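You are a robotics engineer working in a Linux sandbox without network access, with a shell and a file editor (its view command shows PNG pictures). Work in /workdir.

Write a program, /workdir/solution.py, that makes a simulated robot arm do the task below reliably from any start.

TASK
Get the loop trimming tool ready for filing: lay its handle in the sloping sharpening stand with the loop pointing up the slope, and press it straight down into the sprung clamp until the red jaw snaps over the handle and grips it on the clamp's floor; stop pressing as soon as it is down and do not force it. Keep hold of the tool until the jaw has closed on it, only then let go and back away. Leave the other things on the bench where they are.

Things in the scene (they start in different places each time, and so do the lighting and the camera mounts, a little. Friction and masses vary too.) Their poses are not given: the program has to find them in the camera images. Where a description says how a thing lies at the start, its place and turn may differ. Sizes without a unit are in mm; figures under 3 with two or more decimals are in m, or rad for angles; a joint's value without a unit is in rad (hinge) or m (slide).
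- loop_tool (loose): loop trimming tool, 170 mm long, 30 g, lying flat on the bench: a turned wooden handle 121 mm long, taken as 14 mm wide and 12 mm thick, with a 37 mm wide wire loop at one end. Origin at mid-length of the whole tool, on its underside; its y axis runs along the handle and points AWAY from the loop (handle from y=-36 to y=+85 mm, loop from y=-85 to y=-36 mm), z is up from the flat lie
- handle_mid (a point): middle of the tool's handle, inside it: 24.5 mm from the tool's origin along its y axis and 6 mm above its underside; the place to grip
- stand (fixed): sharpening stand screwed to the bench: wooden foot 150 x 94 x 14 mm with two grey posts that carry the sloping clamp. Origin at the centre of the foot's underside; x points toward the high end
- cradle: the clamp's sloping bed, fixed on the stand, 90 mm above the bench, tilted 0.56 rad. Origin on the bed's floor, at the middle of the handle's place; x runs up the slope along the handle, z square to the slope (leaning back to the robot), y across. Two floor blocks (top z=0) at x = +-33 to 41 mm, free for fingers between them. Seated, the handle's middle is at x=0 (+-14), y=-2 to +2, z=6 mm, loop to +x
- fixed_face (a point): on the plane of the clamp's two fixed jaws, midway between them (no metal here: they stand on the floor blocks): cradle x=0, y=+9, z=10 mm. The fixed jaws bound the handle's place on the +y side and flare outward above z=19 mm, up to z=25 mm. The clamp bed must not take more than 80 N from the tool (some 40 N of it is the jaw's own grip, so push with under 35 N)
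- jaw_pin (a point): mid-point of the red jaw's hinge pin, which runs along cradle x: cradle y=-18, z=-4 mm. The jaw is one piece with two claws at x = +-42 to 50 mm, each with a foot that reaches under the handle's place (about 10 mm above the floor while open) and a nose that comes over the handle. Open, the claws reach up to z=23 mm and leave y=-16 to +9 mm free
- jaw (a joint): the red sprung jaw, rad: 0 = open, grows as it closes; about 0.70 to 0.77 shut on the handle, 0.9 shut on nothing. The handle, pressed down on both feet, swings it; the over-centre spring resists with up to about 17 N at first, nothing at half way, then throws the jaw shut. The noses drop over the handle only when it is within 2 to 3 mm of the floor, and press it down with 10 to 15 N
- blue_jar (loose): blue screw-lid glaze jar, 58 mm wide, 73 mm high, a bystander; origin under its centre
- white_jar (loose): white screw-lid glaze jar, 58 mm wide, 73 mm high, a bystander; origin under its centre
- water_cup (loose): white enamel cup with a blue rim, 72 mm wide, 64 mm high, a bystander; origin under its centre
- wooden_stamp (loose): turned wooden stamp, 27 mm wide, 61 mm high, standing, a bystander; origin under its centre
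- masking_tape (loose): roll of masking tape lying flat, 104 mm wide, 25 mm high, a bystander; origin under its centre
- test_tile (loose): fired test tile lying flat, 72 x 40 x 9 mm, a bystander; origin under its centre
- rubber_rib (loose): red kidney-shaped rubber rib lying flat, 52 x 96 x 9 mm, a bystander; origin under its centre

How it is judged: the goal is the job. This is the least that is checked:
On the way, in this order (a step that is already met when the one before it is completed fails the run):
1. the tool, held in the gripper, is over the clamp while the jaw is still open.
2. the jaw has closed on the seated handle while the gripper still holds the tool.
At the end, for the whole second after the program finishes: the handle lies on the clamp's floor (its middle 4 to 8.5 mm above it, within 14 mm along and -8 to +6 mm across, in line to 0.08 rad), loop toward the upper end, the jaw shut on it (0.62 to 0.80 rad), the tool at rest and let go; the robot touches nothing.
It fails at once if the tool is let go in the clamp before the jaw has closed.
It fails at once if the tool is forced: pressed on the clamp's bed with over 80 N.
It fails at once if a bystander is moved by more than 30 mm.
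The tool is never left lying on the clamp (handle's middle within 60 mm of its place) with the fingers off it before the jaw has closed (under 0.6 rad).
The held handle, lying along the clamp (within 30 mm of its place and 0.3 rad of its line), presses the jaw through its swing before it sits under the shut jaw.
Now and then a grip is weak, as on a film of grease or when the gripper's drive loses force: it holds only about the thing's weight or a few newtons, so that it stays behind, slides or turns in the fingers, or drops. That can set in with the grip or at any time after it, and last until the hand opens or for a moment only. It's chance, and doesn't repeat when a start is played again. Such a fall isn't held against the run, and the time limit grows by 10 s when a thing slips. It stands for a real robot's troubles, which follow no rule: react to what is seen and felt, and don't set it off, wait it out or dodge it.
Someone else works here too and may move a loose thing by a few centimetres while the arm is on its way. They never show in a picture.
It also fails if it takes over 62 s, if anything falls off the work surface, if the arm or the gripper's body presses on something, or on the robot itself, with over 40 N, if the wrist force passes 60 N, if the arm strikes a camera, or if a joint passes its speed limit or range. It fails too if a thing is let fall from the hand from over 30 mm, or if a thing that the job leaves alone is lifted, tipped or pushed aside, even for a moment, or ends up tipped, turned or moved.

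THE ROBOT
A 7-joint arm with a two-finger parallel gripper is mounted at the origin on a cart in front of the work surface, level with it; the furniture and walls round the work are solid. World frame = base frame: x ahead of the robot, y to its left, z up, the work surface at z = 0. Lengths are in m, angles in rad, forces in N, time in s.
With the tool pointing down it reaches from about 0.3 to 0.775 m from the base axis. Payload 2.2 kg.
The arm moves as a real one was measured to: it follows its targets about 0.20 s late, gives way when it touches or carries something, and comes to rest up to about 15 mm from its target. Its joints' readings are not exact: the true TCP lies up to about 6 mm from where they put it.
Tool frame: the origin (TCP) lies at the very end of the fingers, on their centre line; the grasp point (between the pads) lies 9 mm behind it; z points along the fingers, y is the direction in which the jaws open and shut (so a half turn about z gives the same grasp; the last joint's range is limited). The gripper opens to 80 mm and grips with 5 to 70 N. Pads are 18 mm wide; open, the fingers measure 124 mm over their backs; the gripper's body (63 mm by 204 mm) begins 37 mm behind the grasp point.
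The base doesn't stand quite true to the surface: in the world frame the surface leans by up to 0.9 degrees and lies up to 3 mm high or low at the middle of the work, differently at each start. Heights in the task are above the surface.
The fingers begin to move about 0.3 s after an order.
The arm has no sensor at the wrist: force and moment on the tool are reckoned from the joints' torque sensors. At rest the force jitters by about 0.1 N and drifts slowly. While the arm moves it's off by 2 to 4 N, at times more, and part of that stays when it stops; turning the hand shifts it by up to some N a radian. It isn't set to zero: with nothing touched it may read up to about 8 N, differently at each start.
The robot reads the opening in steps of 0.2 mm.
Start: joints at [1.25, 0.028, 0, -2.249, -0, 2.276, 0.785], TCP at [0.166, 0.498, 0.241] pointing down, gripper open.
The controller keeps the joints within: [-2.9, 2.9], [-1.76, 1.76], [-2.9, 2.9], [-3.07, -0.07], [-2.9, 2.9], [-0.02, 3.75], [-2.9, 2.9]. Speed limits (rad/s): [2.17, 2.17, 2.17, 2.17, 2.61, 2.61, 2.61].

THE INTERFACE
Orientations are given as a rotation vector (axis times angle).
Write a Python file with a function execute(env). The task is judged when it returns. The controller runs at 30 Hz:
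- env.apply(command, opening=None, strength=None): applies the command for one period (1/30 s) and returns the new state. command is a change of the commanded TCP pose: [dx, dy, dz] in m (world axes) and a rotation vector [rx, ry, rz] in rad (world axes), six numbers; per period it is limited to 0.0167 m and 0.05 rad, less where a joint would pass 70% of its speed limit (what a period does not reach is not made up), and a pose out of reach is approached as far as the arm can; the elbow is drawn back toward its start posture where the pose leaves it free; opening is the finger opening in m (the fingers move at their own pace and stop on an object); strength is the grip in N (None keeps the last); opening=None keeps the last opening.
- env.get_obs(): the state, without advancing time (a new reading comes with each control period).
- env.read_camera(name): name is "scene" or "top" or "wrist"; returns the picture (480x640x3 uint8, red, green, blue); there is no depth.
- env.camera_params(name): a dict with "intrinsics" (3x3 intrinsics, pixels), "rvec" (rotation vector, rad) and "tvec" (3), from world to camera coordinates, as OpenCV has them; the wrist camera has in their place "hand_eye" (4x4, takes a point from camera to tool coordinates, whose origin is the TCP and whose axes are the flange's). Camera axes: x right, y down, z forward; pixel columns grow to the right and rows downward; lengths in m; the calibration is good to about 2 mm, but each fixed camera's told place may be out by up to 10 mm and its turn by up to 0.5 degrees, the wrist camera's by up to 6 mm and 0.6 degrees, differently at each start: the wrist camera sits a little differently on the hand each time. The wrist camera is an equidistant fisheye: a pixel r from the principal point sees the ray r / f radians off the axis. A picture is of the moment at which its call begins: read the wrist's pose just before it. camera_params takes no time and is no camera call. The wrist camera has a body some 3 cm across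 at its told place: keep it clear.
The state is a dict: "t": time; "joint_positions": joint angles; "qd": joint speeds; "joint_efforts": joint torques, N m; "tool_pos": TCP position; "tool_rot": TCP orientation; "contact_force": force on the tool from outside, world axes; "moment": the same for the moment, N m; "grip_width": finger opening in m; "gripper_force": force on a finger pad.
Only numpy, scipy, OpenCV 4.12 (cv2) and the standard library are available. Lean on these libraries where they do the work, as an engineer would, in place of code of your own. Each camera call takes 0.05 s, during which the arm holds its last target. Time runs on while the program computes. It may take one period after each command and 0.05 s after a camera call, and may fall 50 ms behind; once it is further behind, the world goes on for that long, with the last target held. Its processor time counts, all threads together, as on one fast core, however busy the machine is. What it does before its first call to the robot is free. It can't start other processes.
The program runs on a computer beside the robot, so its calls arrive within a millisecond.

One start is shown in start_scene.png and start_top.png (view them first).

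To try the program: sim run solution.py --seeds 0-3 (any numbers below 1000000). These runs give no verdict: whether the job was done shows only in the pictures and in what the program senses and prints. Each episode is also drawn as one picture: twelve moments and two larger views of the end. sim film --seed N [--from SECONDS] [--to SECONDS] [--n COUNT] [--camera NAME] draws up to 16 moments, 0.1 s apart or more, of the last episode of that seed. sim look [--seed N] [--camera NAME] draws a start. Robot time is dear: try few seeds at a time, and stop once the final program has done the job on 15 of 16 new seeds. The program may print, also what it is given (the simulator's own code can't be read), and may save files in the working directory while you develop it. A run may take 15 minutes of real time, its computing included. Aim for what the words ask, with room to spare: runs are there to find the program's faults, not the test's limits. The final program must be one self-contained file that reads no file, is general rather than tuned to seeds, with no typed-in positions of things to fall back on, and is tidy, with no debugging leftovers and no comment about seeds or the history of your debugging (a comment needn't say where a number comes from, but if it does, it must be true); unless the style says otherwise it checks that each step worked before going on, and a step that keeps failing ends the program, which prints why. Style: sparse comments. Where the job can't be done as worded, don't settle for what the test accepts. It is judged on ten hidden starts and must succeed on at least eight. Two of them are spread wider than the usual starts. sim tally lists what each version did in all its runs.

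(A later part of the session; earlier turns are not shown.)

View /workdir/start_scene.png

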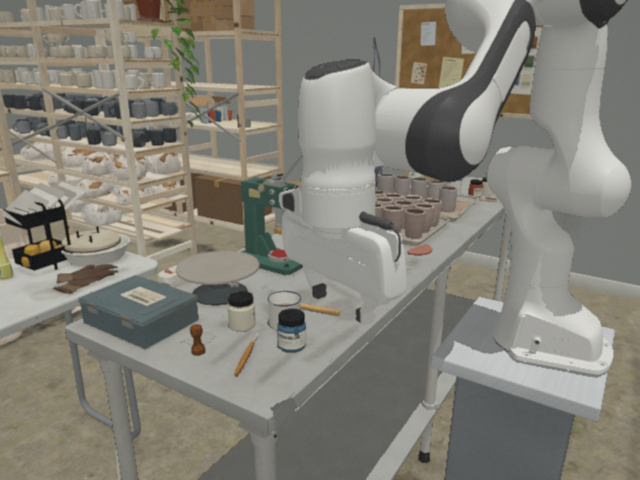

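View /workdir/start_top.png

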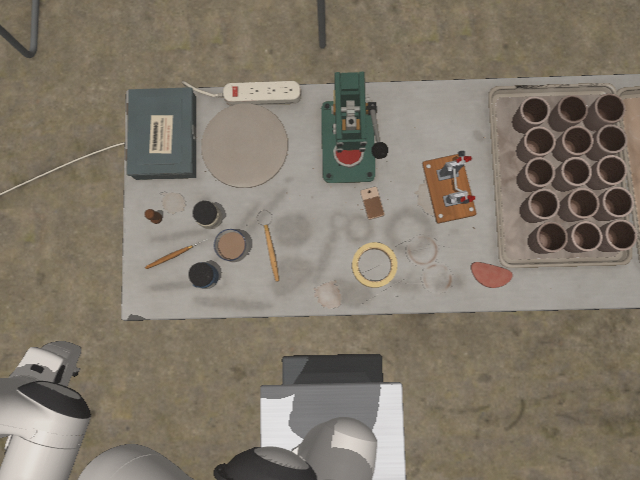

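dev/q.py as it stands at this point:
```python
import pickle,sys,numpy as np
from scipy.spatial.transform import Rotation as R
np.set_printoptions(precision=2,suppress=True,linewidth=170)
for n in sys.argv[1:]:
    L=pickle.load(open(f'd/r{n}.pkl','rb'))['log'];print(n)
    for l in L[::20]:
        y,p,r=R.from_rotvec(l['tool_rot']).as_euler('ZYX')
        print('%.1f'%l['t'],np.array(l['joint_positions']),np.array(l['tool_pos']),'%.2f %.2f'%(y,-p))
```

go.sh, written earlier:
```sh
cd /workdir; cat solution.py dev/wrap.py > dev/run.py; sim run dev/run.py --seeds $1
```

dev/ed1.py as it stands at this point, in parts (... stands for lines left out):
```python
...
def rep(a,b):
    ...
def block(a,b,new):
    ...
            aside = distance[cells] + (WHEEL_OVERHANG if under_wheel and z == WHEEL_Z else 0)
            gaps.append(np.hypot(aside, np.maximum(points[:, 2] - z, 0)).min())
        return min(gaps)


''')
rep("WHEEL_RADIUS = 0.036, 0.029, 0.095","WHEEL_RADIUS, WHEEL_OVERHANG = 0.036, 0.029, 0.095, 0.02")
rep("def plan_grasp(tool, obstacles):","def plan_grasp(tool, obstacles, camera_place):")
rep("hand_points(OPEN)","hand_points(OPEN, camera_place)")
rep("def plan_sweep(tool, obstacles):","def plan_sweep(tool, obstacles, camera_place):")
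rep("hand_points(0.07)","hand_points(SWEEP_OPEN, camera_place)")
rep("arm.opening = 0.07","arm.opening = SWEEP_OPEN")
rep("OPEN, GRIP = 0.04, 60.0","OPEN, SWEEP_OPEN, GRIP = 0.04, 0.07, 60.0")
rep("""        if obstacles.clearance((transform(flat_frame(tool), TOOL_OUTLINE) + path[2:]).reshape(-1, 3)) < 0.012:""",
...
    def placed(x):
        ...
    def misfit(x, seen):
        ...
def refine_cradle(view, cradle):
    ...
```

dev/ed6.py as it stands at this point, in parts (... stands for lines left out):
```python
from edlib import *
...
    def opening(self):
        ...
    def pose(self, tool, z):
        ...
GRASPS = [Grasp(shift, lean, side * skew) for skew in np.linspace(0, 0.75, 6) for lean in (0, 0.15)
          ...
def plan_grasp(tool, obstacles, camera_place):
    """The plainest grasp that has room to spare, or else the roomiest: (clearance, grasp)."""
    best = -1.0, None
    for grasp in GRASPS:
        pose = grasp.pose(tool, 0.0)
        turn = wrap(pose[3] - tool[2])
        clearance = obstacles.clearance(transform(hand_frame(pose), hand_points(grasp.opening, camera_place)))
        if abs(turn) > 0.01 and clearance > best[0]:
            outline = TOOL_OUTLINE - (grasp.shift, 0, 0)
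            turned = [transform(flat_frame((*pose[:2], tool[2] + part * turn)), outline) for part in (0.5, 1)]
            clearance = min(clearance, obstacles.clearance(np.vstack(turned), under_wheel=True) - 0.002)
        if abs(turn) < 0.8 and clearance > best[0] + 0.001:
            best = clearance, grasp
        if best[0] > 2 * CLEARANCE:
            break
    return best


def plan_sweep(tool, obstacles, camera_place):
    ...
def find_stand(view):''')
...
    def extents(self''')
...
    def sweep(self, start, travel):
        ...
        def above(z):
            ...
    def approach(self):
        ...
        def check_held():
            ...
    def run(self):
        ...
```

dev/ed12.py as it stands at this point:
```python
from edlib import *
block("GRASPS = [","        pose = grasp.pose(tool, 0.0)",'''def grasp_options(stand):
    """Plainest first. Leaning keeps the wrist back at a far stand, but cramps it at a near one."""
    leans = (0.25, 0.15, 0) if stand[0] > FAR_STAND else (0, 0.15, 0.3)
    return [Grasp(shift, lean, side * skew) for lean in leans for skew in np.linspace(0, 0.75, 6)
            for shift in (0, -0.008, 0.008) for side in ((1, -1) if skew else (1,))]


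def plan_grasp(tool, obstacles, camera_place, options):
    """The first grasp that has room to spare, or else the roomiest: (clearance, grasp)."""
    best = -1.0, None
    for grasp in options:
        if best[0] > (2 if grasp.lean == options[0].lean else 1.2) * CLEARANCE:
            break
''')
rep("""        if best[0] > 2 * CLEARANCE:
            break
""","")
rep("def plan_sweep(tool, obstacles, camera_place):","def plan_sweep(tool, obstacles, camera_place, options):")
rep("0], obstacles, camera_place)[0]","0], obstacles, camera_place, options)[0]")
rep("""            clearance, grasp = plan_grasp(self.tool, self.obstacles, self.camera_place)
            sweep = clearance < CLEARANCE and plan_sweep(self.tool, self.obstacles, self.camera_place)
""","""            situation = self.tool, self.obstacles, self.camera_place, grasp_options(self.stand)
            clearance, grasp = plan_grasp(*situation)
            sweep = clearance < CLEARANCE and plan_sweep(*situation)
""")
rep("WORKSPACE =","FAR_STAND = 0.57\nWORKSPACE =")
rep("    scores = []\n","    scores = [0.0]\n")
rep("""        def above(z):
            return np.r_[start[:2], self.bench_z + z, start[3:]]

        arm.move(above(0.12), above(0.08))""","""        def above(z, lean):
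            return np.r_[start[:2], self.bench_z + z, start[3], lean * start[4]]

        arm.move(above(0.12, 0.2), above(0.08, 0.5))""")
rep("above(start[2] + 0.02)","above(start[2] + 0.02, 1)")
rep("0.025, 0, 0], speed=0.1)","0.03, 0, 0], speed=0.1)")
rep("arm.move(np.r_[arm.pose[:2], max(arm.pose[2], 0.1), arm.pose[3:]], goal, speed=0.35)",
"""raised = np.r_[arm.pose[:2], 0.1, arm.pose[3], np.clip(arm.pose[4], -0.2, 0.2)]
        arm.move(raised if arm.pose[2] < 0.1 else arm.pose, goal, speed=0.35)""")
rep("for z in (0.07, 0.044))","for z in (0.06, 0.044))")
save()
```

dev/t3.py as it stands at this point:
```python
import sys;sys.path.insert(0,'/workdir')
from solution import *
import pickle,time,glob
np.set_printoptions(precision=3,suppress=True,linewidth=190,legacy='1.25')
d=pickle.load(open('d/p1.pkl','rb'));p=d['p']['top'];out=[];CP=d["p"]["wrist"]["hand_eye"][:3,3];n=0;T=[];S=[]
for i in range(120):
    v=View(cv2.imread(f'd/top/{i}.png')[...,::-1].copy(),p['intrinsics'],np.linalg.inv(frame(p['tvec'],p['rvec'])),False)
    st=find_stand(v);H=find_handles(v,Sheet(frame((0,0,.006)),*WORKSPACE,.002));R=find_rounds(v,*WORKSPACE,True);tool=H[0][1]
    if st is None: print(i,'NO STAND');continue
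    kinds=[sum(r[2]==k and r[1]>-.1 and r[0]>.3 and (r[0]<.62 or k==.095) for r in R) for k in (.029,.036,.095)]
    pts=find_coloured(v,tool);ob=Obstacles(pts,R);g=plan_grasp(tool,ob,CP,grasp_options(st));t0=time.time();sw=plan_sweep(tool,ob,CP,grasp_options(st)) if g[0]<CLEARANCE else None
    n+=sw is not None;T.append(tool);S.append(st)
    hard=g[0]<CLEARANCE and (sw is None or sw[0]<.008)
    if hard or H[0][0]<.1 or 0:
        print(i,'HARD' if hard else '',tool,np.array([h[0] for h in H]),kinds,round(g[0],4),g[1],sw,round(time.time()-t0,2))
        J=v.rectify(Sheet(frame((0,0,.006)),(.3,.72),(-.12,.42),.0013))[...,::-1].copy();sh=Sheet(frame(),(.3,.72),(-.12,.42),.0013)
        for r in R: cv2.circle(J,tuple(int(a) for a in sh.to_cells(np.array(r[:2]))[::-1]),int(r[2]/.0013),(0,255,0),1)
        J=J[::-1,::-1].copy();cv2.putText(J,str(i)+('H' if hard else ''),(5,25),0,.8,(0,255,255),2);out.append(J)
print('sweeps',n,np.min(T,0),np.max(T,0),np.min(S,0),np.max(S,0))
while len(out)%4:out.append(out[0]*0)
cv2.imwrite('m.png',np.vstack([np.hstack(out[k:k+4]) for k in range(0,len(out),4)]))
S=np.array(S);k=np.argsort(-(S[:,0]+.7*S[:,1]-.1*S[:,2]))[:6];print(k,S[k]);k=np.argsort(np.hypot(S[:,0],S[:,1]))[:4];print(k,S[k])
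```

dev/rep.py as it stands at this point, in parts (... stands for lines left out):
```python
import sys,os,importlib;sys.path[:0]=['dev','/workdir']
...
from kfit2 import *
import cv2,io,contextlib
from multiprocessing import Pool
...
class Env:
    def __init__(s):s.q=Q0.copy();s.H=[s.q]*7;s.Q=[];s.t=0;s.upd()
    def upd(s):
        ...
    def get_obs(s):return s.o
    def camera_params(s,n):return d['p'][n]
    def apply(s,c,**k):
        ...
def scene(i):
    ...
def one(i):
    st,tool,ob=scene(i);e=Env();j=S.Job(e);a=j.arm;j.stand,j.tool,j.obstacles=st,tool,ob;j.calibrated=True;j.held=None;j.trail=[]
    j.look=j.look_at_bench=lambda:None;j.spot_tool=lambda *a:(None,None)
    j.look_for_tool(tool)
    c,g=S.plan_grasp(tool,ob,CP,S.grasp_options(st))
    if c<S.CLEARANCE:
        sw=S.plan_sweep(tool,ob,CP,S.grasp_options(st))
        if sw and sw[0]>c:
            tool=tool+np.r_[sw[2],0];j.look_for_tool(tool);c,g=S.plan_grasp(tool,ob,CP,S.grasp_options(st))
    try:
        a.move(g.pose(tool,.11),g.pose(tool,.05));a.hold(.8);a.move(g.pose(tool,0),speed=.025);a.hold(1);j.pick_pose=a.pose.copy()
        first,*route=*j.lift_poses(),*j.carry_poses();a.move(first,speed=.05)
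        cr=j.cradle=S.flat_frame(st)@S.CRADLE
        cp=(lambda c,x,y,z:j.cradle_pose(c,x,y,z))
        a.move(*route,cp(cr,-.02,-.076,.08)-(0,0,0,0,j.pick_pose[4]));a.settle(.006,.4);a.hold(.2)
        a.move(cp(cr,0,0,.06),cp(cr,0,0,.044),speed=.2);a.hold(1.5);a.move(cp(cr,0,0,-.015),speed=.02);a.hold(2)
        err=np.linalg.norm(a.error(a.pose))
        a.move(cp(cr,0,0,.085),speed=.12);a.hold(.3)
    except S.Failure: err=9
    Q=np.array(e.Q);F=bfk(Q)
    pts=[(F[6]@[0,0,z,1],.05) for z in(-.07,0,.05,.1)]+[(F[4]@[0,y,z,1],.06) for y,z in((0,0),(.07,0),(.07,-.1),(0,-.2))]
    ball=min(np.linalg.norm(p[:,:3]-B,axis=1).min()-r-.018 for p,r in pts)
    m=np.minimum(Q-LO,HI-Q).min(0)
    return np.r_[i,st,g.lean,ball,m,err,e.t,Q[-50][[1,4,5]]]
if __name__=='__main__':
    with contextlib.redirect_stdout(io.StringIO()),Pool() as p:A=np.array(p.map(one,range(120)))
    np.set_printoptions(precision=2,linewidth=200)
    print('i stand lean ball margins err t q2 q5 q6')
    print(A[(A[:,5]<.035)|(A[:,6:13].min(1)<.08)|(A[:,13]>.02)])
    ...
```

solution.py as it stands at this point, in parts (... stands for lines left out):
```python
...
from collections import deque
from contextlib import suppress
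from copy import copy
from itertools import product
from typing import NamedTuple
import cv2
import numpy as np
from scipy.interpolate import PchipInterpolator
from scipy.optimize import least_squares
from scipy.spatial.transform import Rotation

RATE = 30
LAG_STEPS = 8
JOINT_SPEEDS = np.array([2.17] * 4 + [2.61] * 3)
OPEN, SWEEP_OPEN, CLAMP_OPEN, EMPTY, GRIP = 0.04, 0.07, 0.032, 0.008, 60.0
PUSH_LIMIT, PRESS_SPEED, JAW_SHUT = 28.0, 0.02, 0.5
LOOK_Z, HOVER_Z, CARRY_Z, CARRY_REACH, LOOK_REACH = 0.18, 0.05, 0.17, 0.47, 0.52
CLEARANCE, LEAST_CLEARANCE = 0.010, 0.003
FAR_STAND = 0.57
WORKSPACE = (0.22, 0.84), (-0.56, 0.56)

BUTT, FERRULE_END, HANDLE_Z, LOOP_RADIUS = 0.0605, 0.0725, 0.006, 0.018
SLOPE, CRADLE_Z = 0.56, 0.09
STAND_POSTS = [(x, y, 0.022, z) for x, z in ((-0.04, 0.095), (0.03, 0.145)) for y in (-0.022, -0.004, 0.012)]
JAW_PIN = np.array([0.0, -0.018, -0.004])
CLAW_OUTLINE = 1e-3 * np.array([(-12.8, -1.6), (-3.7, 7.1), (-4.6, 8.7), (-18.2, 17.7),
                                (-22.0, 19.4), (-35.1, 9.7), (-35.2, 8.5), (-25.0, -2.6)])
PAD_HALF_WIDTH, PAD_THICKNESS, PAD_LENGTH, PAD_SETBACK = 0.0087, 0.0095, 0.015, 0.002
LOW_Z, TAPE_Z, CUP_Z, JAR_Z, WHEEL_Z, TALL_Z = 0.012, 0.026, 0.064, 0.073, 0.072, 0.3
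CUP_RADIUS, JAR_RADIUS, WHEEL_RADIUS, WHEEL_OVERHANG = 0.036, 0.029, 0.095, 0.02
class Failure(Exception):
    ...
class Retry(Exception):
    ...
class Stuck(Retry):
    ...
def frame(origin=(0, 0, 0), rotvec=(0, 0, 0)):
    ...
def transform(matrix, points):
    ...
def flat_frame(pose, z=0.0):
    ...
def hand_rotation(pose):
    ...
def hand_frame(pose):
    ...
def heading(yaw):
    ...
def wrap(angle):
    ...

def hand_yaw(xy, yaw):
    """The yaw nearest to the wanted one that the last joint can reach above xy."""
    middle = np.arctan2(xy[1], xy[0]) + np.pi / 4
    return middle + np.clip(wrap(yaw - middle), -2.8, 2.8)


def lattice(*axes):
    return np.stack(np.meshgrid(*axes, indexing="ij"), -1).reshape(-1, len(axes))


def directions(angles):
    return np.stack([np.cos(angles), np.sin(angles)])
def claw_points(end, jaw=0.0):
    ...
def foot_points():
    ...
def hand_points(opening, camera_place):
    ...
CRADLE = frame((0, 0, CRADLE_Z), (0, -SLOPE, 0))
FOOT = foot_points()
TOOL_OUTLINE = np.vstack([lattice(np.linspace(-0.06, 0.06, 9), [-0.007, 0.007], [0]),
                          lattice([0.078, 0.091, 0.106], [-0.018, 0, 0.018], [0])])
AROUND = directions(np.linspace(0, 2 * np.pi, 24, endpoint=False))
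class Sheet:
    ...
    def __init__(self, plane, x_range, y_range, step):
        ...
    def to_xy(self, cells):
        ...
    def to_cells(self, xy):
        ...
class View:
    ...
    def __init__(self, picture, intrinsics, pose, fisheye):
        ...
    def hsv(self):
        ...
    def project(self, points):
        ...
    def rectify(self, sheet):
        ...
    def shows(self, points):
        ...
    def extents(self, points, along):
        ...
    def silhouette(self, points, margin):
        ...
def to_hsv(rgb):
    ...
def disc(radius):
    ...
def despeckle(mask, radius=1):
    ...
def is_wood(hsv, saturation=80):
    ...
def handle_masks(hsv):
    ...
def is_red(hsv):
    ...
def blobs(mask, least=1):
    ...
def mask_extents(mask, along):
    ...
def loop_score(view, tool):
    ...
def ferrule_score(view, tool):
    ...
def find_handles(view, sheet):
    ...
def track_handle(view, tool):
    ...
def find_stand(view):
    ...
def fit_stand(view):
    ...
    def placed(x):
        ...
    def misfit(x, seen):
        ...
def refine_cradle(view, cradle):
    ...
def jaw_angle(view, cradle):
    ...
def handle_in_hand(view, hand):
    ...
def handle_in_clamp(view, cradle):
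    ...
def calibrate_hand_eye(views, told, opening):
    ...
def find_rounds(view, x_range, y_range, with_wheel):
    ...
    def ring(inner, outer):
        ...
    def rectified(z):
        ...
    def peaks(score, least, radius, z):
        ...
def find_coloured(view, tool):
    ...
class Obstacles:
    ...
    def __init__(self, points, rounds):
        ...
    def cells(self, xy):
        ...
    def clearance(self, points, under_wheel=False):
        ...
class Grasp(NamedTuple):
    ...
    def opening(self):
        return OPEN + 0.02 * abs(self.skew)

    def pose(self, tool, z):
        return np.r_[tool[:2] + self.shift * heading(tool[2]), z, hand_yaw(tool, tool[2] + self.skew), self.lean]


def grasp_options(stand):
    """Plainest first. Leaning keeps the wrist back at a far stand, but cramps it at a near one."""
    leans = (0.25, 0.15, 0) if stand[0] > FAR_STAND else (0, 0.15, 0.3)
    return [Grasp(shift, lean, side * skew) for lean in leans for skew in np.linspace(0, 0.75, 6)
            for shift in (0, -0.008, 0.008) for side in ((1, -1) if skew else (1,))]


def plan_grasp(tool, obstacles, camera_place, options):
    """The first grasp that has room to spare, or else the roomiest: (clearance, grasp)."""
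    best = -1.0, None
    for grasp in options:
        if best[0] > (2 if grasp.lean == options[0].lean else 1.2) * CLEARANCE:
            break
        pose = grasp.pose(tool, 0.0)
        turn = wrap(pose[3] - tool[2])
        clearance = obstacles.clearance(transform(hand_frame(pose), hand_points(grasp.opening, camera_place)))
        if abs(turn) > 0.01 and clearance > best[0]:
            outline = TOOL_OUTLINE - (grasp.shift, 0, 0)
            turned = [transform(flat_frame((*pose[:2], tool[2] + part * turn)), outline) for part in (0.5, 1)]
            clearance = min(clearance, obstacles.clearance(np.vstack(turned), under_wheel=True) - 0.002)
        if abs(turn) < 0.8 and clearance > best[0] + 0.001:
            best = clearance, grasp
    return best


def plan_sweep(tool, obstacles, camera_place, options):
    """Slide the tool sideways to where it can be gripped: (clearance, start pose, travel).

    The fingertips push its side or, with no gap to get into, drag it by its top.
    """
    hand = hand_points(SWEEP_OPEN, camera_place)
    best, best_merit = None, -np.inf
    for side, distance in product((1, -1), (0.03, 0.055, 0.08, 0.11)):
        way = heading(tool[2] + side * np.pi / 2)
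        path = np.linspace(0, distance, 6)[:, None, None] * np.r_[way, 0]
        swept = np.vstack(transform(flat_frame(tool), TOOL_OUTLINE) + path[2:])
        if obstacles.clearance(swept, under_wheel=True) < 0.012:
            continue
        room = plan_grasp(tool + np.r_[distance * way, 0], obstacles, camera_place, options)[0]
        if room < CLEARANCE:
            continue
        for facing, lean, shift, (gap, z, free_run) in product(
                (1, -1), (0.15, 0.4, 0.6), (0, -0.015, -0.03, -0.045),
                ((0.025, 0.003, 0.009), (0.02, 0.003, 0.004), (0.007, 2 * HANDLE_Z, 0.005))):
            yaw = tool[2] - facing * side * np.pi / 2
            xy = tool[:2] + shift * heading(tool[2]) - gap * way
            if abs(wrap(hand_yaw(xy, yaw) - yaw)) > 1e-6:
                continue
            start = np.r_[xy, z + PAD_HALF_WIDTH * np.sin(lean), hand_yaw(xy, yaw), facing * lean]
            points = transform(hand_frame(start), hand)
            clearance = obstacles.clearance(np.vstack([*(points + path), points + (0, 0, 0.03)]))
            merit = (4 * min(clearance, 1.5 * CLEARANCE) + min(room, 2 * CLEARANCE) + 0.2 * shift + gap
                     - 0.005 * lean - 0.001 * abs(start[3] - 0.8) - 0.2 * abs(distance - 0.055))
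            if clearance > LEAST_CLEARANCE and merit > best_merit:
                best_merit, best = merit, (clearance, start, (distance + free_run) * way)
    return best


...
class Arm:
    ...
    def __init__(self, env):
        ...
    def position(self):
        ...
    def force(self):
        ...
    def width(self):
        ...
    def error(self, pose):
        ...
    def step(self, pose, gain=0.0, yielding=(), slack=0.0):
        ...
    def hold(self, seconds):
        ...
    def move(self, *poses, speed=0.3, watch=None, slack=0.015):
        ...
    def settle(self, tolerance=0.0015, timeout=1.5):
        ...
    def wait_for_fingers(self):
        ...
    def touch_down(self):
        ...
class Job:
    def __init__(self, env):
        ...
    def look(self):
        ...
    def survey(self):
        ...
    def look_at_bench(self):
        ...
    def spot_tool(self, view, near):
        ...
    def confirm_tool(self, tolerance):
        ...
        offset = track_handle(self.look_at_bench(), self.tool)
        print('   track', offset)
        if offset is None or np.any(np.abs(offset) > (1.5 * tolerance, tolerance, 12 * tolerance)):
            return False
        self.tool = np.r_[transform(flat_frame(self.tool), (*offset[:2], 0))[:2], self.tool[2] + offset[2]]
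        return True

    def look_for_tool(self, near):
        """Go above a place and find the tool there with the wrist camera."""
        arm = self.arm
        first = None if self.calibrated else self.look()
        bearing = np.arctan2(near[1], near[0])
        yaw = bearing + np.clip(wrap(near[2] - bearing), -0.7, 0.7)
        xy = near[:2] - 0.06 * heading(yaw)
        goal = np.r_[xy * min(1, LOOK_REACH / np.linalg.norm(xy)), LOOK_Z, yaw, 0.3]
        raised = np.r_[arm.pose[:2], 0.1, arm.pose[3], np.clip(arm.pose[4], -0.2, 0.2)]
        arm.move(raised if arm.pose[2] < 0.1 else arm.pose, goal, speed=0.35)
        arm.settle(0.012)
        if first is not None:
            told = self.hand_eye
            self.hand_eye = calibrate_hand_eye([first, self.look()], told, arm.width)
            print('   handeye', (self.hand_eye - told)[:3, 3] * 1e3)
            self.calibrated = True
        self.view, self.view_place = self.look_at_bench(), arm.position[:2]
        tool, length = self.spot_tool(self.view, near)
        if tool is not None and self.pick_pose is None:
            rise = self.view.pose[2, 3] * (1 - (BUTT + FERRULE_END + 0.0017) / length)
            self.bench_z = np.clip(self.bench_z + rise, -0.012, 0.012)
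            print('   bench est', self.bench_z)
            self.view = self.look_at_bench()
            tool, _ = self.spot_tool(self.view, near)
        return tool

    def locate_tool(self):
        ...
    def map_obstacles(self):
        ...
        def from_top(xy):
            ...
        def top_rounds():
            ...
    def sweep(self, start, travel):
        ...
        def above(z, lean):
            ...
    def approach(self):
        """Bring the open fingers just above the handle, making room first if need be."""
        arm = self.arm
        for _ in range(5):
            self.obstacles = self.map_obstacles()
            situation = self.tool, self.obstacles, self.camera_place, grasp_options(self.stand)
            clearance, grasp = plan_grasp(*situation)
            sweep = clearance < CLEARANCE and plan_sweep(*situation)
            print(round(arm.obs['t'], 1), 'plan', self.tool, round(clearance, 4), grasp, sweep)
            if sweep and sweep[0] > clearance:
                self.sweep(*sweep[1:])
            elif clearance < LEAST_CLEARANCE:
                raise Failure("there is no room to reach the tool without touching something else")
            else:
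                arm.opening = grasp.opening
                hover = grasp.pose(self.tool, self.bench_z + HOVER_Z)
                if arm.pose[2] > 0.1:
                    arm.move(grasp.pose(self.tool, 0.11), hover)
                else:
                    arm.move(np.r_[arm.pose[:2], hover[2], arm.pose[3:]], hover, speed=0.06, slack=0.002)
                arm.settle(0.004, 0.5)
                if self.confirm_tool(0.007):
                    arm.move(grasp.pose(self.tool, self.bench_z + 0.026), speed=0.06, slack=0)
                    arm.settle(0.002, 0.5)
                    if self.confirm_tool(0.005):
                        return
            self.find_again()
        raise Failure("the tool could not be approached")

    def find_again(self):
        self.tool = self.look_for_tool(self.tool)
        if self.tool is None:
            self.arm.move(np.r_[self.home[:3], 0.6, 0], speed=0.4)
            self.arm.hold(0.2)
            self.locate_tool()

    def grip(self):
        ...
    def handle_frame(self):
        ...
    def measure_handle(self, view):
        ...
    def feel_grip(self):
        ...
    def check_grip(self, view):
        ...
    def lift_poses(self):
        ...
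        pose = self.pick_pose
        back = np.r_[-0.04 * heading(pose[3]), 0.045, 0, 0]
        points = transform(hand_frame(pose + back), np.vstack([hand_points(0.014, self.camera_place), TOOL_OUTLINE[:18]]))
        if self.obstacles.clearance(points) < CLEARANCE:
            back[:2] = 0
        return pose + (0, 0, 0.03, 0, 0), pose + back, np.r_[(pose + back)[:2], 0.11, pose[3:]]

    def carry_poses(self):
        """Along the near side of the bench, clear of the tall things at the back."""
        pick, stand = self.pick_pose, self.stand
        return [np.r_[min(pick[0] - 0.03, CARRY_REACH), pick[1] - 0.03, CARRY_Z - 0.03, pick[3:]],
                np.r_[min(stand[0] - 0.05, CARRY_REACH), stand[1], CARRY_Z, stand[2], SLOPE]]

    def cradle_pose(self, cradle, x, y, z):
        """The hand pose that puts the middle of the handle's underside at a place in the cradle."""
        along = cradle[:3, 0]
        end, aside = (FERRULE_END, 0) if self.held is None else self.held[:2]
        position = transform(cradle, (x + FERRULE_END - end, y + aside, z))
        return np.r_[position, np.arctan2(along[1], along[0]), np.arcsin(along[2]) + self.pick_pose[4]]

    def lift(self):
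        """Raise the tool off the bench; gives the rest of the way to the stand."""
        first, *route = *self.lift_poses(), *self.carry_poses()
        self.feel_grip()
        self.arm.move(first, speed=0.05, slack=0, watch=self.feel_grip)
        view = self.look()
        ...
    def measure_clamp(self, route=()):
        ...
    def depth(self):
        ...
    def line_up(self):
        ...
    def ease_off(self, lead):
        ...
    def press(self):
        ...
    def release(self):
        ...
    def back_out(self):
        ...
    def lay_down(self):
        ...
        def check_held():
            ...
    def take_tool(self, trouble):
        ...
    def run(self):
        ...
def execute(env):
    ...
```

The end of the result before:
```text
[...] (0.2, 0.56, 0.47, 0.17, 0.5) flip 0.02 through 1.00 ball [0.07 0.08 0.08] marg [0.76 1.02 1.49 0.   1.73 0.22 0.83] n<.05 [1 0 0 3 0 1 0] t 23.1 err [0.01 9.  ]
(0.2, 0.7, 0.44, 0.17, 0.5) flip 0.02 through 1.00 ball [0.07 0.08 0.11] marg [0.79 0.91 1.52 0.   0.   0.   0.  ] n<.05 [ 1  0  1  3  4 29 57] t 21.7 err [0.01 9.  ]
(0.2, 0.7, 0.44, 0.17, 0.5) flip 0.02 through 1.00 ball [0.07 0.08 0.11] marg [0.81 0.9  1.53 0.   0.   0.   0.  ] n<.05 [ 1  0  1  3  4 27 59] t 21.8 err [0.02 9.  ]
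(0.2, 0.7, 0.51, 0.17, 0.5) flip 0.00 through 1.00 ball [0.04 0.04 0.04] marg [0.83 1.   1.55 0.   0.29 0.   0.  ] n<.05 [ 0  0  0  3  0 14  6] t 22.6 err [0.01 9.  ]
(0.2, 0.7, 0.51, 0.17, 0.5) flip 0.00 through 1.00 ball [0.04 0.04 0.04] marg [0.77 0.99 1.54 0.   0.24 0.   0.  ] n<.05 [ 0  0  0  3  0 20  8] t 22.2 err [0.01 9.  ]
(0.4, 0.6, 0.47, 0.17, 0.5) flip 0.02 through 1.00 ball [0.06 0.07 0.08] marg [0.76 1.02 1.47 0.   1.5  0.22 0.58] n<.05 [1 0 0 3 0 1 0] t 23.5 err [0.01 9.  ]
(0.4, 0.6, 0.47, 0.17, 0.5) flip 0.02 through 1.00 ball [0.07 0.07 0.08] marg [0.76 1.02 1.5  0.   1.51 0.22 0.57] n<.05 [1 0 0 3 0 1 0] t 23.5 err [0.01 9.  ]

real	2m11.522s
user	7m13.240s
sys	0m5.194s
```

```bash
cd /workdir && cat > dev/ed13.py <<'E'
from edlib import *
block('def grasp_options(stand):','def plan_grasp(','''GRASPS = [Grasp(shift, lean, side * skew) for lean in (0, 0.15) for skew in np.linspace(0, 0.75, 6)
          for shift in (0, -0.008, 0.008) for side in ((1, -1) if skew else (1,))]


''')
rep('def plan_grasp(tool, obstacles, camera_place, options):','def plan_grasp(tool, obstacles, camera_place):')
rep('for grasp in options:','for grasp in GRASPS:')
rep('(2 if grasp.lean == options[0].lean else 1.2)','(1 if grasp.lean else 2)')
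rep('def plan_sweep(tool, obstacles, camera_place, options):','def plan_sweep(tool, obstacles, camera_place):')
rep('obstacles, camera_place, options)[0]','obstacles, camera_place)[0]')
rep(', grasp_options(self.stand)','')
rep('FAR_STAND = 0.57\n','')
block('    def carry_poses(self):','    def cradle_pose(','''    def carry_poses(self):
        """Along the near side of the bench, clear of the tall things at the back.

        The hand leans back while turned to the right of the arm's line, so that the wrist
        does not swing out to the left, and the shoulder does not flip.
        """
        def above(y, pitch):
            return np.r_[CARRY_REACH, y, CARRY_Z, np.arctan2(y, CARRY_REACH) - 0.2, pitch]

        pick, stand = self.pick_pose, self.stand
        return [np.r_[min(pick[0], CARRY_REACH), pick[1] - 0.03, CARRY_Z - 0.03, pick[3:]],
                above((pick[1] + stand[1]) / 2, 0.15), above(stand[1], SLOPE)]

''')
save()
E
cat dev/edlib.py; cp solution.py dev/sol_ed12.py; PYTHONPATH=dev python3 dev/ed13.py; sed -i 's/,grasp_options(st)//g' dev/t3.py; sed -i 's/,S.grasp_options(st)//g' dev/rep.py
sed -i 's/return np.r_\[i,st,g.lean,ball,m,err,e.t,Q\[-50\]\[\[1,4,5\]\]\]/return np.r_[i,st,g.lean,ball,m,err,e.t,tool,Q[:,3].argmin()\/30,Q[:,5].argmax()\/30,Q[-50][[1,4,5]]]/; s/(A\[:,13\]>.02)/(A[:,13]>.04)/' dev/rep.py
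grep -n -A6 "^GRASPS" solution.py; python3 dev/t3.py; python3 dev/rep.py
```

```text
s=open('solution.py').read()
def rep(a,b):
    global s
    assert s.count(a)==1,(s.count(a),a); s=s.replace(a,b)
def block(a,b,new):
    global s
    i=s.index(a);j=s.index(b,i);s=s[:i]+new+s[j:]
def save(): open('solution.py','w').write(s)
503:GRASPS = [Grasp(shift, lean, side * skew) for lean in (0, 0.15) for skew in np.linspace(0, 0.75, 6)
504-          for shift in (0, -0.008, 0.008) for side in ((1, -1) if skew else (1,))]
505-
506-
507-def plan_grasp(tool, obstacles, camera_place):
508-    """The first grasp that has room to spare, or else the roomiest: (clearance, grasp)."""
509-    best = -1.0, None
27 HARD [ 0.547  0.205 -0.133] [ 0.122  0.013  0.002 -0.061] [2, 1, 1] 0.0 Grasp(shift=0, lean=0, skew=0.0) None 0.01
32 HARD [0.465 0.206 0.181] [ 0.299  0.009  0.    -0.073] [2, 1, 1] 0.004 Grasp(shift=0.008, lean=0, skew=-0.3) None 0.0
52 HARD [ 0.465  0.182 -0.39 ] [ 0.118  0.02   0.    -0.048] [2, 1, 1] 0.008 Grasp(shift=0.008, lean=0, skew=0.15) None 0.01
sweeps 14 [ 0.406 -0.019 -0.537] [0.553 0.226 0.624] [ 0.451 -0.318 -0.298] [ 0.638 -0.151  0.294]
[  4  77  47  73 103  96] [[ 0.618 -0.19  -0.223]
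 [ 0.625 -0.204 -0.1  ]
 [ 0.609 -0.207 -0.258]
 [ 0.599 -0.187 -0.207]
 [ 0.601 -0.206 -0.183]
 [ 0.575 -0.164 -0.142]]
[44 34 11 93] [[ 0.465 -0.183  0.183]
 [ 0.47  -0.179  0.122]
 [ 0.451 -0.24   0.   ]
 [ 0.471 -0.199  0.275]]
i stand lean ball margins err t q2 q5 q6
[[36.    0.53 -0.22 -0.08  0.    0.08  1.24  1.22  1.93  0.08  2.03  0.35  1.16  0.01 23.3   0.43  0.06  0.15  1.9  21.9   0.54 -0.2   3.4 ]
 [48.    0.53 -0.22 -0.21  0.15  0.09  1.43  1.18  2.08  0.2   2.04  0.08  1.02  0.01 23.6   0.44  0.08 -0.37  2.1  22.23  0.58 -0.2   3.67]
 [64.    0.54 -0.29 -0.11  0.    0.07  1.24  1.14  1.98  0.    2.2   0.45  1.28  0.01 23.7   0.42 -0.02  0.14  2.03 20.33  0.62 -0.11  3.3 ]
 [68.    0.48 -0.25 -0.04  0.    0.08  0.95  1.22  1.67  0.03  2.09  0.36  1.2   0.01 23.07  0.41  0.02 -0.11  2.   21.63  0.54 -0.27  3.39]
 [88.    0.57 -0.29 -0.13  0.    0.08  1.41  1.12  2.1   0.03  2.17  0.48  1.25  0.01 23.03  0.42  0.02  0.22  1.97 21.67  0.64 -0.06  3.27]]
flip 0.0 ball [0.06 0.07 0.08] margins [0.73 0.92 1.46 0.   1.74 0.08 0.83] t 23.251388888889203 leans (array([0.  , 0.15]), array([115,   5]))
```

```bash
cd /workdir && cat > dev/ed14.py <<'E'
from edlib import *
rep('''LOOK_Z, HOVER_Z, CARRY_Z, CARRY_REACH, LOOK_REACH = 0.18, 0.05, 0.17, 0.47, 0.52''','''LOOK_Z, HOVER_Z, CARRY_Z = 0.18, 0.05, 0.17
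NEAREST_REACH, CARRY_REACH, FARTHEST_LOOK = 0.39, 0.47, 0.52''')
block('    def look_for_tool(self, near):','        arm.settle(0.012)','''    def travel(self, xy, z, yaw, pitch):
        """Go high over the bench, bowing out round the base so that the elbow does not fold."""
        arm = self.arm
        route = [np.r_[arm.pose[:2], 0.1, arm.pose[3], np.clip(arm.pose[4], -0.2, 0.2)]] if arm.pose[2] < 0.1 else []
        goal = np.r_[xy, z, yaw, pitch]
        if np.linalg.norm(xy - arm.pose[:2]) > 0.25:
            midway = (goal + (route[0] if route else arm.pose)) / 2
            route.append(np.r_[within_reach(midway[:2], NEAREST_REACH + 0.02, FARTHEST_LOOK), midway[2:]])
        arm.move(*route, goal, speed=0.35)

    def look_for_tool(self, near):
        """Go above a place and find the tool there with the wrist camera."""
        arm = self.arm
        first = None if self.calibrated else self.look()
        bearing = np.arctan2(near[1], near[0])
        yaw = bearing + np.clip(wrap(near[2] - bearing), -0.7, 0.7)
        self.travel(within_reach(near[:2] - 0.06 * heading(yaw), NEAREST_REACH, FARTHEST_LOOK), LOOK_Z, yaw, 0.3)
''')
rep("self.arm.move(np.r_[self.home[:3], 0.6, 0], speed=0.4)","self.travel(self.home[:2], self.home[2], 0.6, 0)")
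rep('def lattice(*axes):','''def within_reach(xy, nearest, farthest):
    reach = np.linalg.norm(xy)
    return xy * np.clip(reach, nearest, farthest) / reach


def lattice(*axes):''')
save()
E
PYTHONPATH=dev python3 dev/ed14.py; python3 dev/rep.py;  bash dev/go.sh 47,44,64 | grep -v -e spot -e track -e handeye -e "bench est" -e obst| cut -c1-260; python3 dev/fk.py | grep -E "^d/r(96751|5985)"
```

```text
i stand lean ball margins err t q2 q5 q6
[[48.    0.53 -0.22 -0.21  0.15  0.09  1.43  1.18  2.08  0.2   2.04  0.08  1.02  0.01 23.5   0.44  0.08 -0.37  1.9  22.13  0.58 -0.2   3.67]]
flip 0.0 ball [0.06 0.07 0.08] margins [0.73 0.92 1.46 0.13 1.74 0.08 0.84] t 23.189444444444756 leans (array([0.  , 0.15]), array([115,   5]))
seed 47: ran (29.02 s, 0.08 s of it while the program computed)
  peaks (forces smoothed over 0.04 s; joint_speed as a share of its limit): {'wrist_N': 21.32, 'joint_speed': 0.69}
  printed:
    2.6 plan [ 0.5119  0.0642 -0.1803] 0.034 Grasp(shift=0, lean=0, skew=0.0) False
    7.5 grip -0.0002563042448143465 0.013888000000000001 59.990243911743164 [ 0.07   -0.      0.0126  0.0101]
    At 7.5 s the grip has gone weak.
    8.3 plan [ 0.5101  0.0628 -0.1778] 0.034 Grasp(shift=0, lean=0, skew=0.0) False
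    13.3 grip -0.00040570916245533627 0.013888000000000001 60.00015735626221 [ 0.0708 -0.0001  0.0126  0.01  ]
       held [0.     0.0052 0.0104 0.0486] 59.99965488910675
       fit [0.6965 0.1972 0.3686] [  0.0205   1.5622   2.1693 -29.1833 -17.3212   1.0524]
    18.1 cradle [ 0.5848 -0.2153  0.09  ] (array([ 0.5833, -0.2073,  0.0921]), array([-0.2375, -0.577 , -0.0348]))
       held [ 0.     -0.0133 -0.1094 -0.0938] 59.999815821647644
       refine [3.0404 0.1377] [-0.2  0.1  0.1  0.1 -0.1 -0.5  0.3  0.4 -0.4]
    25.1 pressed peak 19.61673196368866 jaw 0.7500000000000001 contact [ 0.0108  7.9264  0.0015 -0.0001] stop [0.005  9.6686 0.0027 0.0015] y range -0.0005256809183242228 0.0015950247824661201 now [0.0026 0.0015 0.0002] 11.767271602785248
    final jaw 0.7000000000000001 (0.0020000000000000018, 0.0008287589498806692)
    Done: the jaw is shut on the handle.
    log 96751 [ 0.0815 -0.0141 -0.0921]
seed 44: ran (24.87 s, 0.08 s of it while the program computed)
  peaks (forces smoothed over 0.04 s; joint_speed as a share of its limit): {'wrist_N': 21.48, 'joint_speed': 0.7}
  printed:
    2.4 plan [0.4855 0.1067 0.3579] 0.0212 Grasp(shift=-0.008, lean=0, skew=0.3) False
    7.4 grip -0.0002657931616487901 0.013888000000000001 59.89917755126953 [ 0.0777 -0.0003  0.0127  0.01  ]
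       held [ 0.      0.0392 -0.0573 -0.0833] 59.895270466804504
       fit [0.4898 0.1988 0.3468] [ -0.5958   1.3558   4.0753 -46.3949 -15.4992   4.5439]
    14.1 cradle [ 0.4588 -0.1898  0.09  ] (array([ 0.4505, -0.1887,  0.094 ]), array([ 0.2317, -0.5747, -0.0553]))
       held [ 0.      0.0177 -0.2448 -0.125 ] 59.895445704460144
       refine [4.1327 0.8314] [-0.5  0.   0.2  0.1 -0.1  0.   0.1  0.  -0.4]
    20.9 pressed peak 22.18438458769019 jaw 0.775 contact [ 0.0119  4.443  -0.0046  0.0001] stop [ 0.006   7.1121 -0.0044  0.0016] y range -0.002343177426962495 0.0015859443489084635 now [-0.0048  0.0025  0.0014] -2.2501633224599313
    final jaw 0.65 (0.0010000000000000009, -4.8946716232960665e-05)
    Done: the jaw is shut on the handle.
    log 5985 [ 0.0815 -0.0141 -0.0921]
seed 64: ran (36.61 s, 0.21 s of it while the program computed)
  peaks (forces smoothed over 0.04 s; joint_speed as a share of its limit): {'wrist_N': 27.18, 'joint_speed': 0.68}; upsets: ['loop_tool was moved 25 mm at 1.6 s']
  printed:
    2.7 plan [ 0.4586 -0.0196  0.1891] 0.01 Grasp(shift=0.008, lean=0, skew=0.0) (0.015981400385499, array([ 0.4157, -0.035 ,  0.0133,  1.7599, -0.15  ]), array([-0.0113,  0.0589]))
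    13.9 plan [0.4543 0.0368 0.0554] 0.0204 Grasp(shift=0, lean=0, skew=0.0) False
    19.1 grip -5.554749350448855e-05 0.013888000000000001 59.998111724853516 [ 0.071  -0.0003  0.0122  0.0096]
       held [-0.25   -0.0077 -0.026   0.184 ] 59.9977308511734
       fit [0.6915 0.2914 0.256 ] [  0.4507   1.4395   1.3153 -30.2136   1.2555   7.7429]
    24.7 cradle [ 0.5511 -0.2981  0.09  ] (array([ 0.5503, -0.2933,  0.0913]), array([-0.0532, -0.5583, -0.0356]))
       held [ 0.     -0.0255  0.0312  0.0938] 59.99783277511597
       refine [3.5719 0.2701] [-0.   0.3  0.1 -0.2 -0.6  0.   0.5  0.3 -0.3]
    32.7 pressed peak 20.206125715816814 jaw 0.7500000000000001 contact [ 0.0109  8.4213  0.0017 -0.0001] stop [0.0036 7.6985 0.0025 0.0016] y range -0.0015451643155620087 0.0016899632517174412 now [0.0022 0.0013 0.0007] -4.293231277722069
    final jaw 0.675 (0.0015000000000000013, -2.9450261780103777e-05)
    Done: the jaw is shut on the handle.
    log 66816 [ 0.0815 -0.0141 -0.0921]
seed 44 drawn, picture: /workdir/pics/film_35_44.png
seed 47 drawn, picture: /workdir/pics/film_35_47.png
seed 64 drawn, picture: /workdir/pics/film_35_64.png
3 run
d/r5985.pkl ball [ 0.09 10.57] q4min -2.82 q6max 3.35 [2.25 0.6  1.51 2.82 0.97 3.35 1.78]
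d/r96751.pkl ball [ 0.07 15.62] q4min -2.75 q6max 3.38 [1.25 0.54 0.49 2.75 0.94 3.38 1.75]
```

```bash
cd /workdir && python3 dev/q.py 5985 | tail -24;  python3 dev/fk.py | grep -E "^d/r(66816)"
```

View /workdir/pics/film_35_44.png

View /workdir/pics/film_35_64.png

```text
7.8 [ 0.29  0.5  -0.06 -2.38  0.1   2.89  0.27] [0.48 0.1  0.  ] 0.66 0.00
8.6 [ 0.28  0.42 -0.05 -2.4   0.08  2.83  0.28] [0.48 0.11 0.03] 0.66 0.01
9.2 [ 0.24  0.3  -0.05 -2.52  0.05  2.81  0.28] [0.45 0.08 0.05] 0.64 -0.01
9.9 [ 0.19  0.04 -0.08 -2.49  0.03  2.55  0.37] [0.47 0.05 0.16] 0.50 0.02
10.6 [ 0.04 -0.03 -0.13 -2.57 -0.09  2.68  1.04] [ 0.47 -0.04  0.18] -0.27 0.14
11.2 [-0.28 -0.01 -0.18 -2.65 -0.95  3.08  1.78] [ 0.46 -0.16  0.18] -0.51 0.47
11.9 [-0.81  0.05  0.31 -2.67 -0.4   3.21  1.13] [ 0.46 -0.2   0.18] -0.44 0.49
12.6 [-1.76  0.18  1.11 -2.67 -0.5   3.21  0.81] [ 0.44 -0.24  0.17] -0.22 0.49
13.2 [-2.08  0.51  1.28 -2.61 -0.62  3.06  0.35] [ 0.42 -0.27  0.16] 0.13 0.53
13.9 [-2.11  0.57  1.27 -2.61 -0.57  3.05  0.2 ] [ 0.41 -0.28  0.15] 0.18 0.55
14.6 [-2.12  0.6   1.29 -2.68 -0.5   3.08  0.12] [ 0.41 -0.24  0.14] 0.20 0.58
15.3 [-1.94  0.54  1.21 -2.75 -0.43  3.22  0.12] [ 0.42 -0.19  0.13] 0.23 0.59
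16.0 [-1.9   0.49  1.19 -2.75 -0.4   3.26  0.12] [ 0.42 -0.19  0.13] 0.24 0.58
16.7 [-1.84  0.48  1.16 -2.74 -0.38  3.27  0.12] [ 0.43 -0.19  0.13] 0.25 0.57
17.3 [-1.84  0.48  1.16 -2.74 -0.38  3.27  0.13] [ 0.43 -0.19  0.13] 0.23 0.57
18.0 [-1.82  0.48  1.14 -2.74 -0.37  3.27  0.13] [ 0.43 -0.19  0.12] 0.23 0.57
18.7 [-1.72  0.49  1.05 -2.71 -0.36  3.3   0.13] [ 0.44 -0.19  0.11] 0.23 0.57
19.3 [-1.63  0.51  0.97 -2.69 -0.36  3.33  0.13] [ 0.44 -0.19  0.1 ] 0.22 0.58
20.0 [-1.6   0.51  0.95 -2.69 -0.35  3.35  0.13] [ 0.44 -0.19  0.1 ] 0.24 0.58
20.7 [-1.57  0.53  0.93 -2.67 -0.35  3.32  0.12] [ 0.45 -0.19  0.09] 0.23 0.57
21.4 [-1.59  0.54  0.95 -2.67 -0.35  3.31  0.12] [ 0.45 -0.19  0.09] 0.23 0.57
22.1 [-1.6   0.54  0.95 -2.67 -0.34  3.31  0.11] [ 0.45 -0.19  0.1 ] 0.23 0.57
22.7 [-1.8   0.54  1.13 -2.7  -0.34  3.24  0.11] [ 0.44 -0.19  0.12] 0.21 0.58
23.4 [-2.24  0.52  1.51 -2.79 -0.38  3.11  0.11] [ 0.41 -0.2   0.16] 0.22 0.58
d/r66816.pkl ball [ 0.07 21.74] q4min -2.94 q6max 3.24 [1.57 0.62 1.04 2.94 0.72 3.24 1.59]
```

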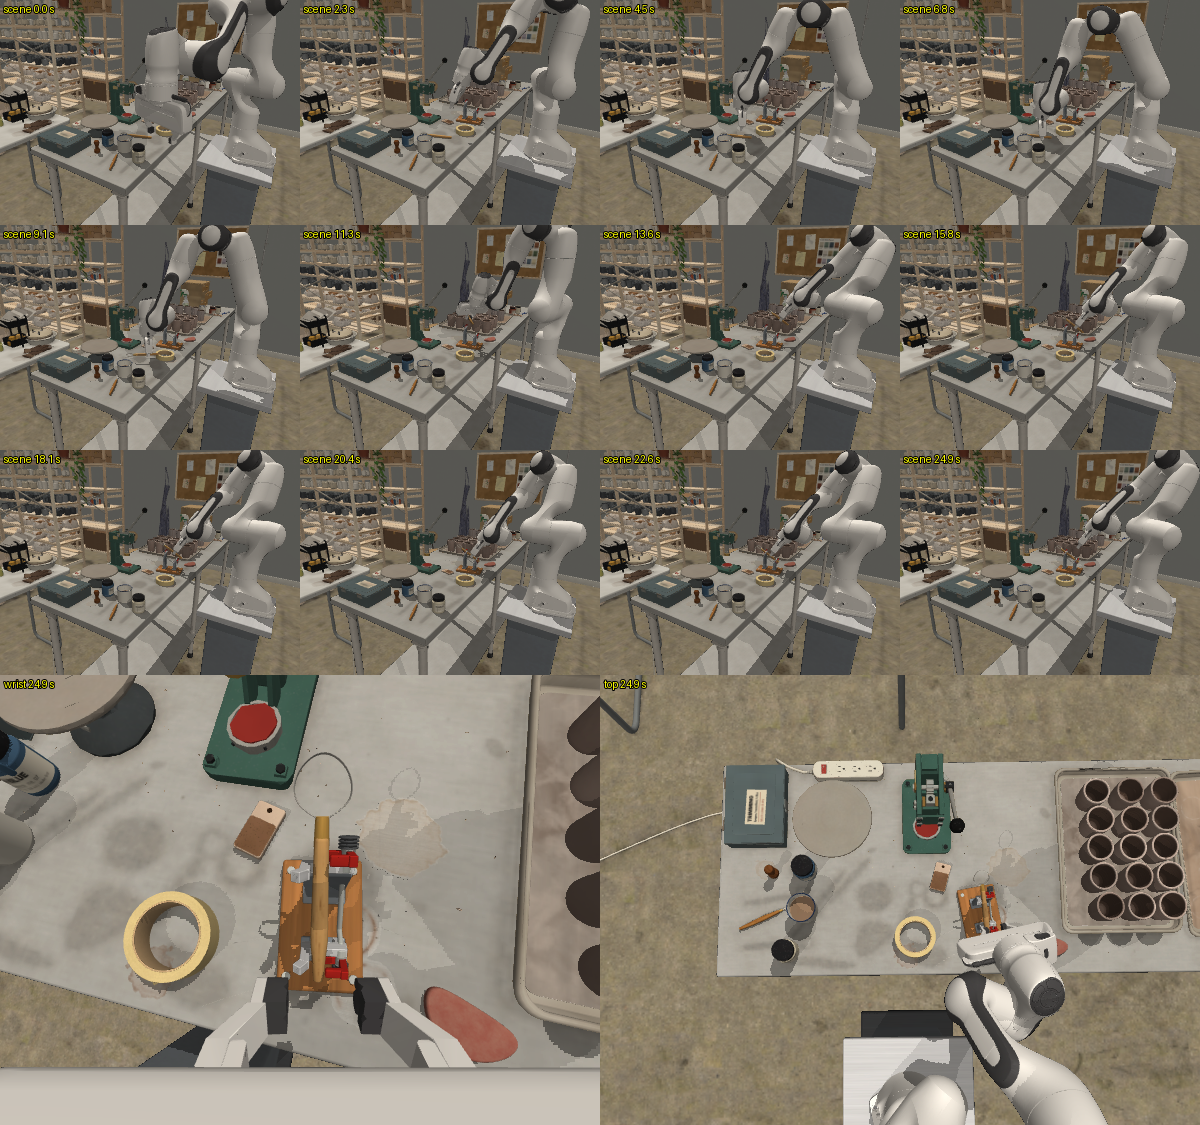

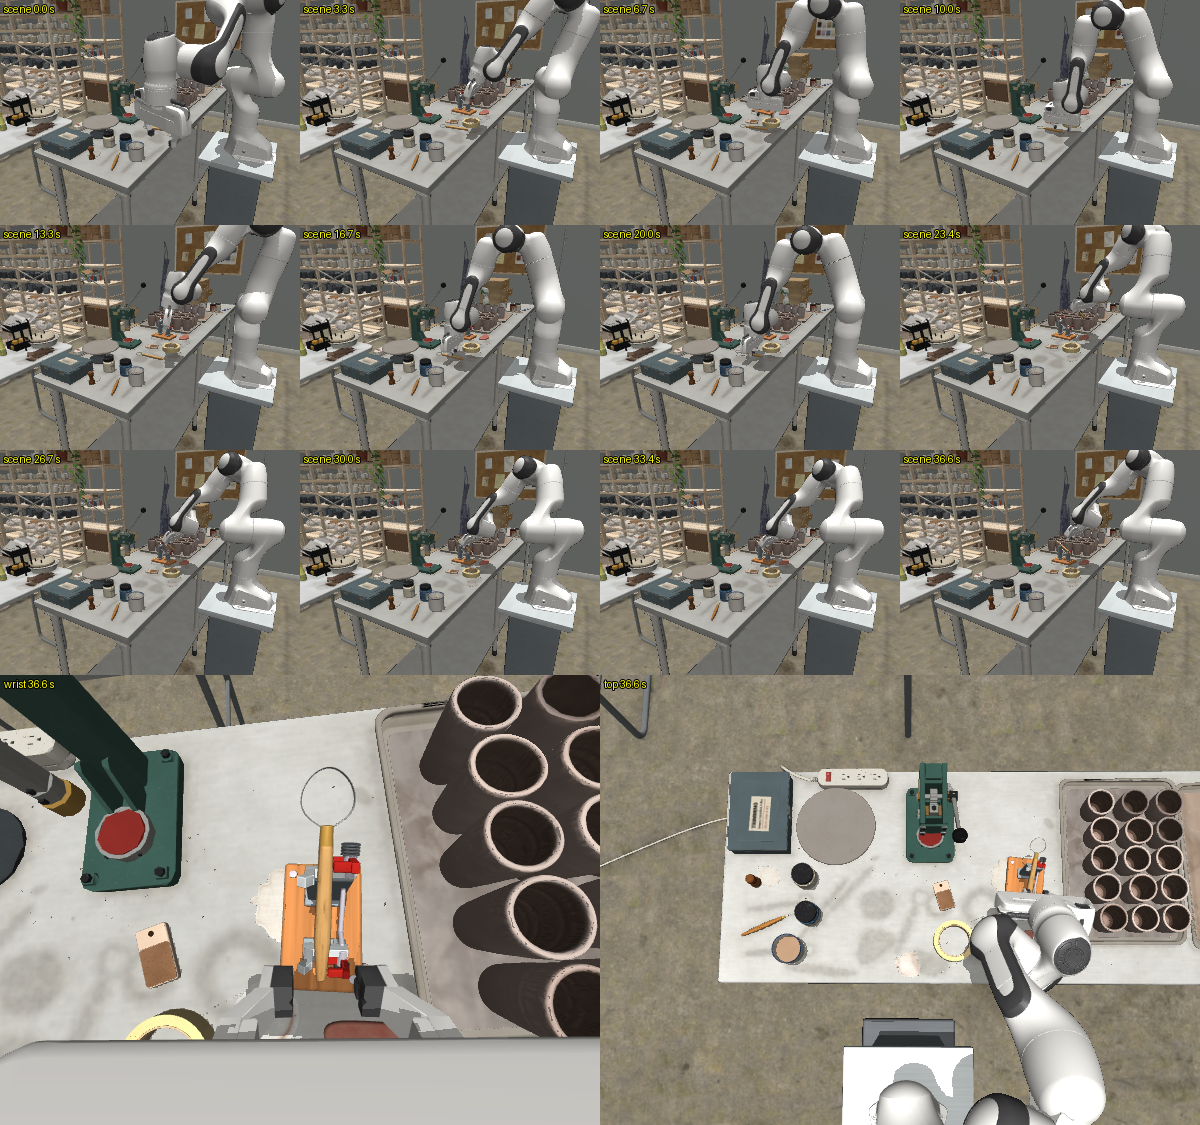

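```bash
cd /workdir && cat > dev/rep3.py <<'E'
import sys;sys.argv=sys.argv[:1]
from rep import *
import rep
sc=rep.scene
def scene(i):
    st,tool,ob=sc(i%120);r=np.random.default_rng(i)
    return r.uniform((.40,-.35,-.45),(.68,-.13,.45)),tool,ob
rep.scene=scene
with contextlib.redirect_stdout(io.StringIO()),Pool() as p:A=np.array(p.map(one,range(240)))
np.set_printoptions(precision=2,linewidth=200)
print(A[(A[:,5]<.03)|(A[:,6:13].min(1)<.08)|(A[:,13]>.04)][:,np.r_[0:15,-3:0]])
E
python3 dev/rep3.py
```

```text
[[  4.     0.66  -0.24   0.43   0.     0.03   1.62   0.97   2.09   0.18   2.08   0.58   1.     0.01  23.47   0.78   0.38   2.87]
 [ 41.     0.67  -0.18  -0.34   0.     0.01   1.65   1.07   2.49   0.34   1.88   0.52   1.04   0.01  23.63   0.69  -0.04   3.23]
 [ 58.     0.49  -0.16  -0.23   0.15   0.1    1.56   1.21   2.24   0.19   1.89   0.     1.06   0.11  22.57   0.5   -0.13   3.75]
 [ 66.     0.66  -0.2   -0.38   0.     0.02   1.65   1.08   2.49   0.35   1.89   0.51   1.05   0.01  23.63   0.68  -0.04   3.24]
 [ 82.     0.68  -0.16  -0.25   0.     0.     1.65   1.06   2.58   0.23   1.93   0.53   0.94   0.01  22.77   0.7   -0.03   3.22]
 [ 98.     0.66  -0.16  -0.39   0.     0.01   1.65   1.08   2.44   0.23   1.94   0.51   1.1    0.01  22.03   0.68  -0.05   3.24]
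 [113.     0.42  -0.32  -0.32   0.15   0.08   0.76   1.21   1.86   0.3    1.95   0.02   1.36   0.01  23.1    0.55  -0.38   3.73]
 [118.     0.66  -0.14  -0.2    0.     0.02   1.65   1.1    2.47   0.16   1.83   0.48   1.01   0.01  22.07   0.66  -0.04   3.27]
 [119.     0.67  -0.19   0.29   0.     0.02   1.65   1.     2.1    0.23   1.97   0.56   0.85   0.01  23.3    0.76   0.2    3.05]
 [126.     0.4   -0.14  -0.39   0.     0.1    1.6    1.05   0.97   0.21   0.22   0.46   0.     0.01  23.    -0.71  -2.29   2.61]
 [171.     0.43  -0.18   0.04   0.15   0.11   0.65   1.2    1.56   0.19   1.77   0.     1.07   0.02  23.53   0.52  -0.52   3.75]
 [174.     0.66  -0.17   0.38   0.     0.02   1.63   1.01   2.05   0.29   2.02   0.55   0.85   0.01  23.3    0.74   0.23   3.04]
 [179.     0.66  -0.14   0.42   0.     0.03   1.64   1.02   2.04   0.18   1.98   0.54   1.15   0.01  23.27   0.74   0.21   3.06]
 [191.     0.67  -0.18  -0.36   0.     0.     1.65   1.06   2.53   0.32   1.91   0.53   1.07   0.01  22.     0.7   -0.05   3.22]
 [208.     0.67  -0.2   -0.26   0.     0.03   1.65   1.06   2.48   0.13   2.02   0.52   1.16   0.01  22.4    0.7   -0.02   3.23]
 [218.     0.67  -0.22   0.27   0.     0.02   1.65   0.98   2.14   0.23   2.06   0.58   1.19   0.01  23.     0.78   0.24   3.01]
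 [229.     0.65  -0.15  -0.44   0.     0.02   1.65   1.1    2.41   0.18   1.84   0.48   1.01   0.01  21.57   0.66  -0.06   3.26]
 [233.     0.43  -0.22  -0.35   0.15   0.09   1.12   1.24   2.05   0.11   1.66   0.     1.1    0.17  22.73   0.48  -0.2    3.75]]
```

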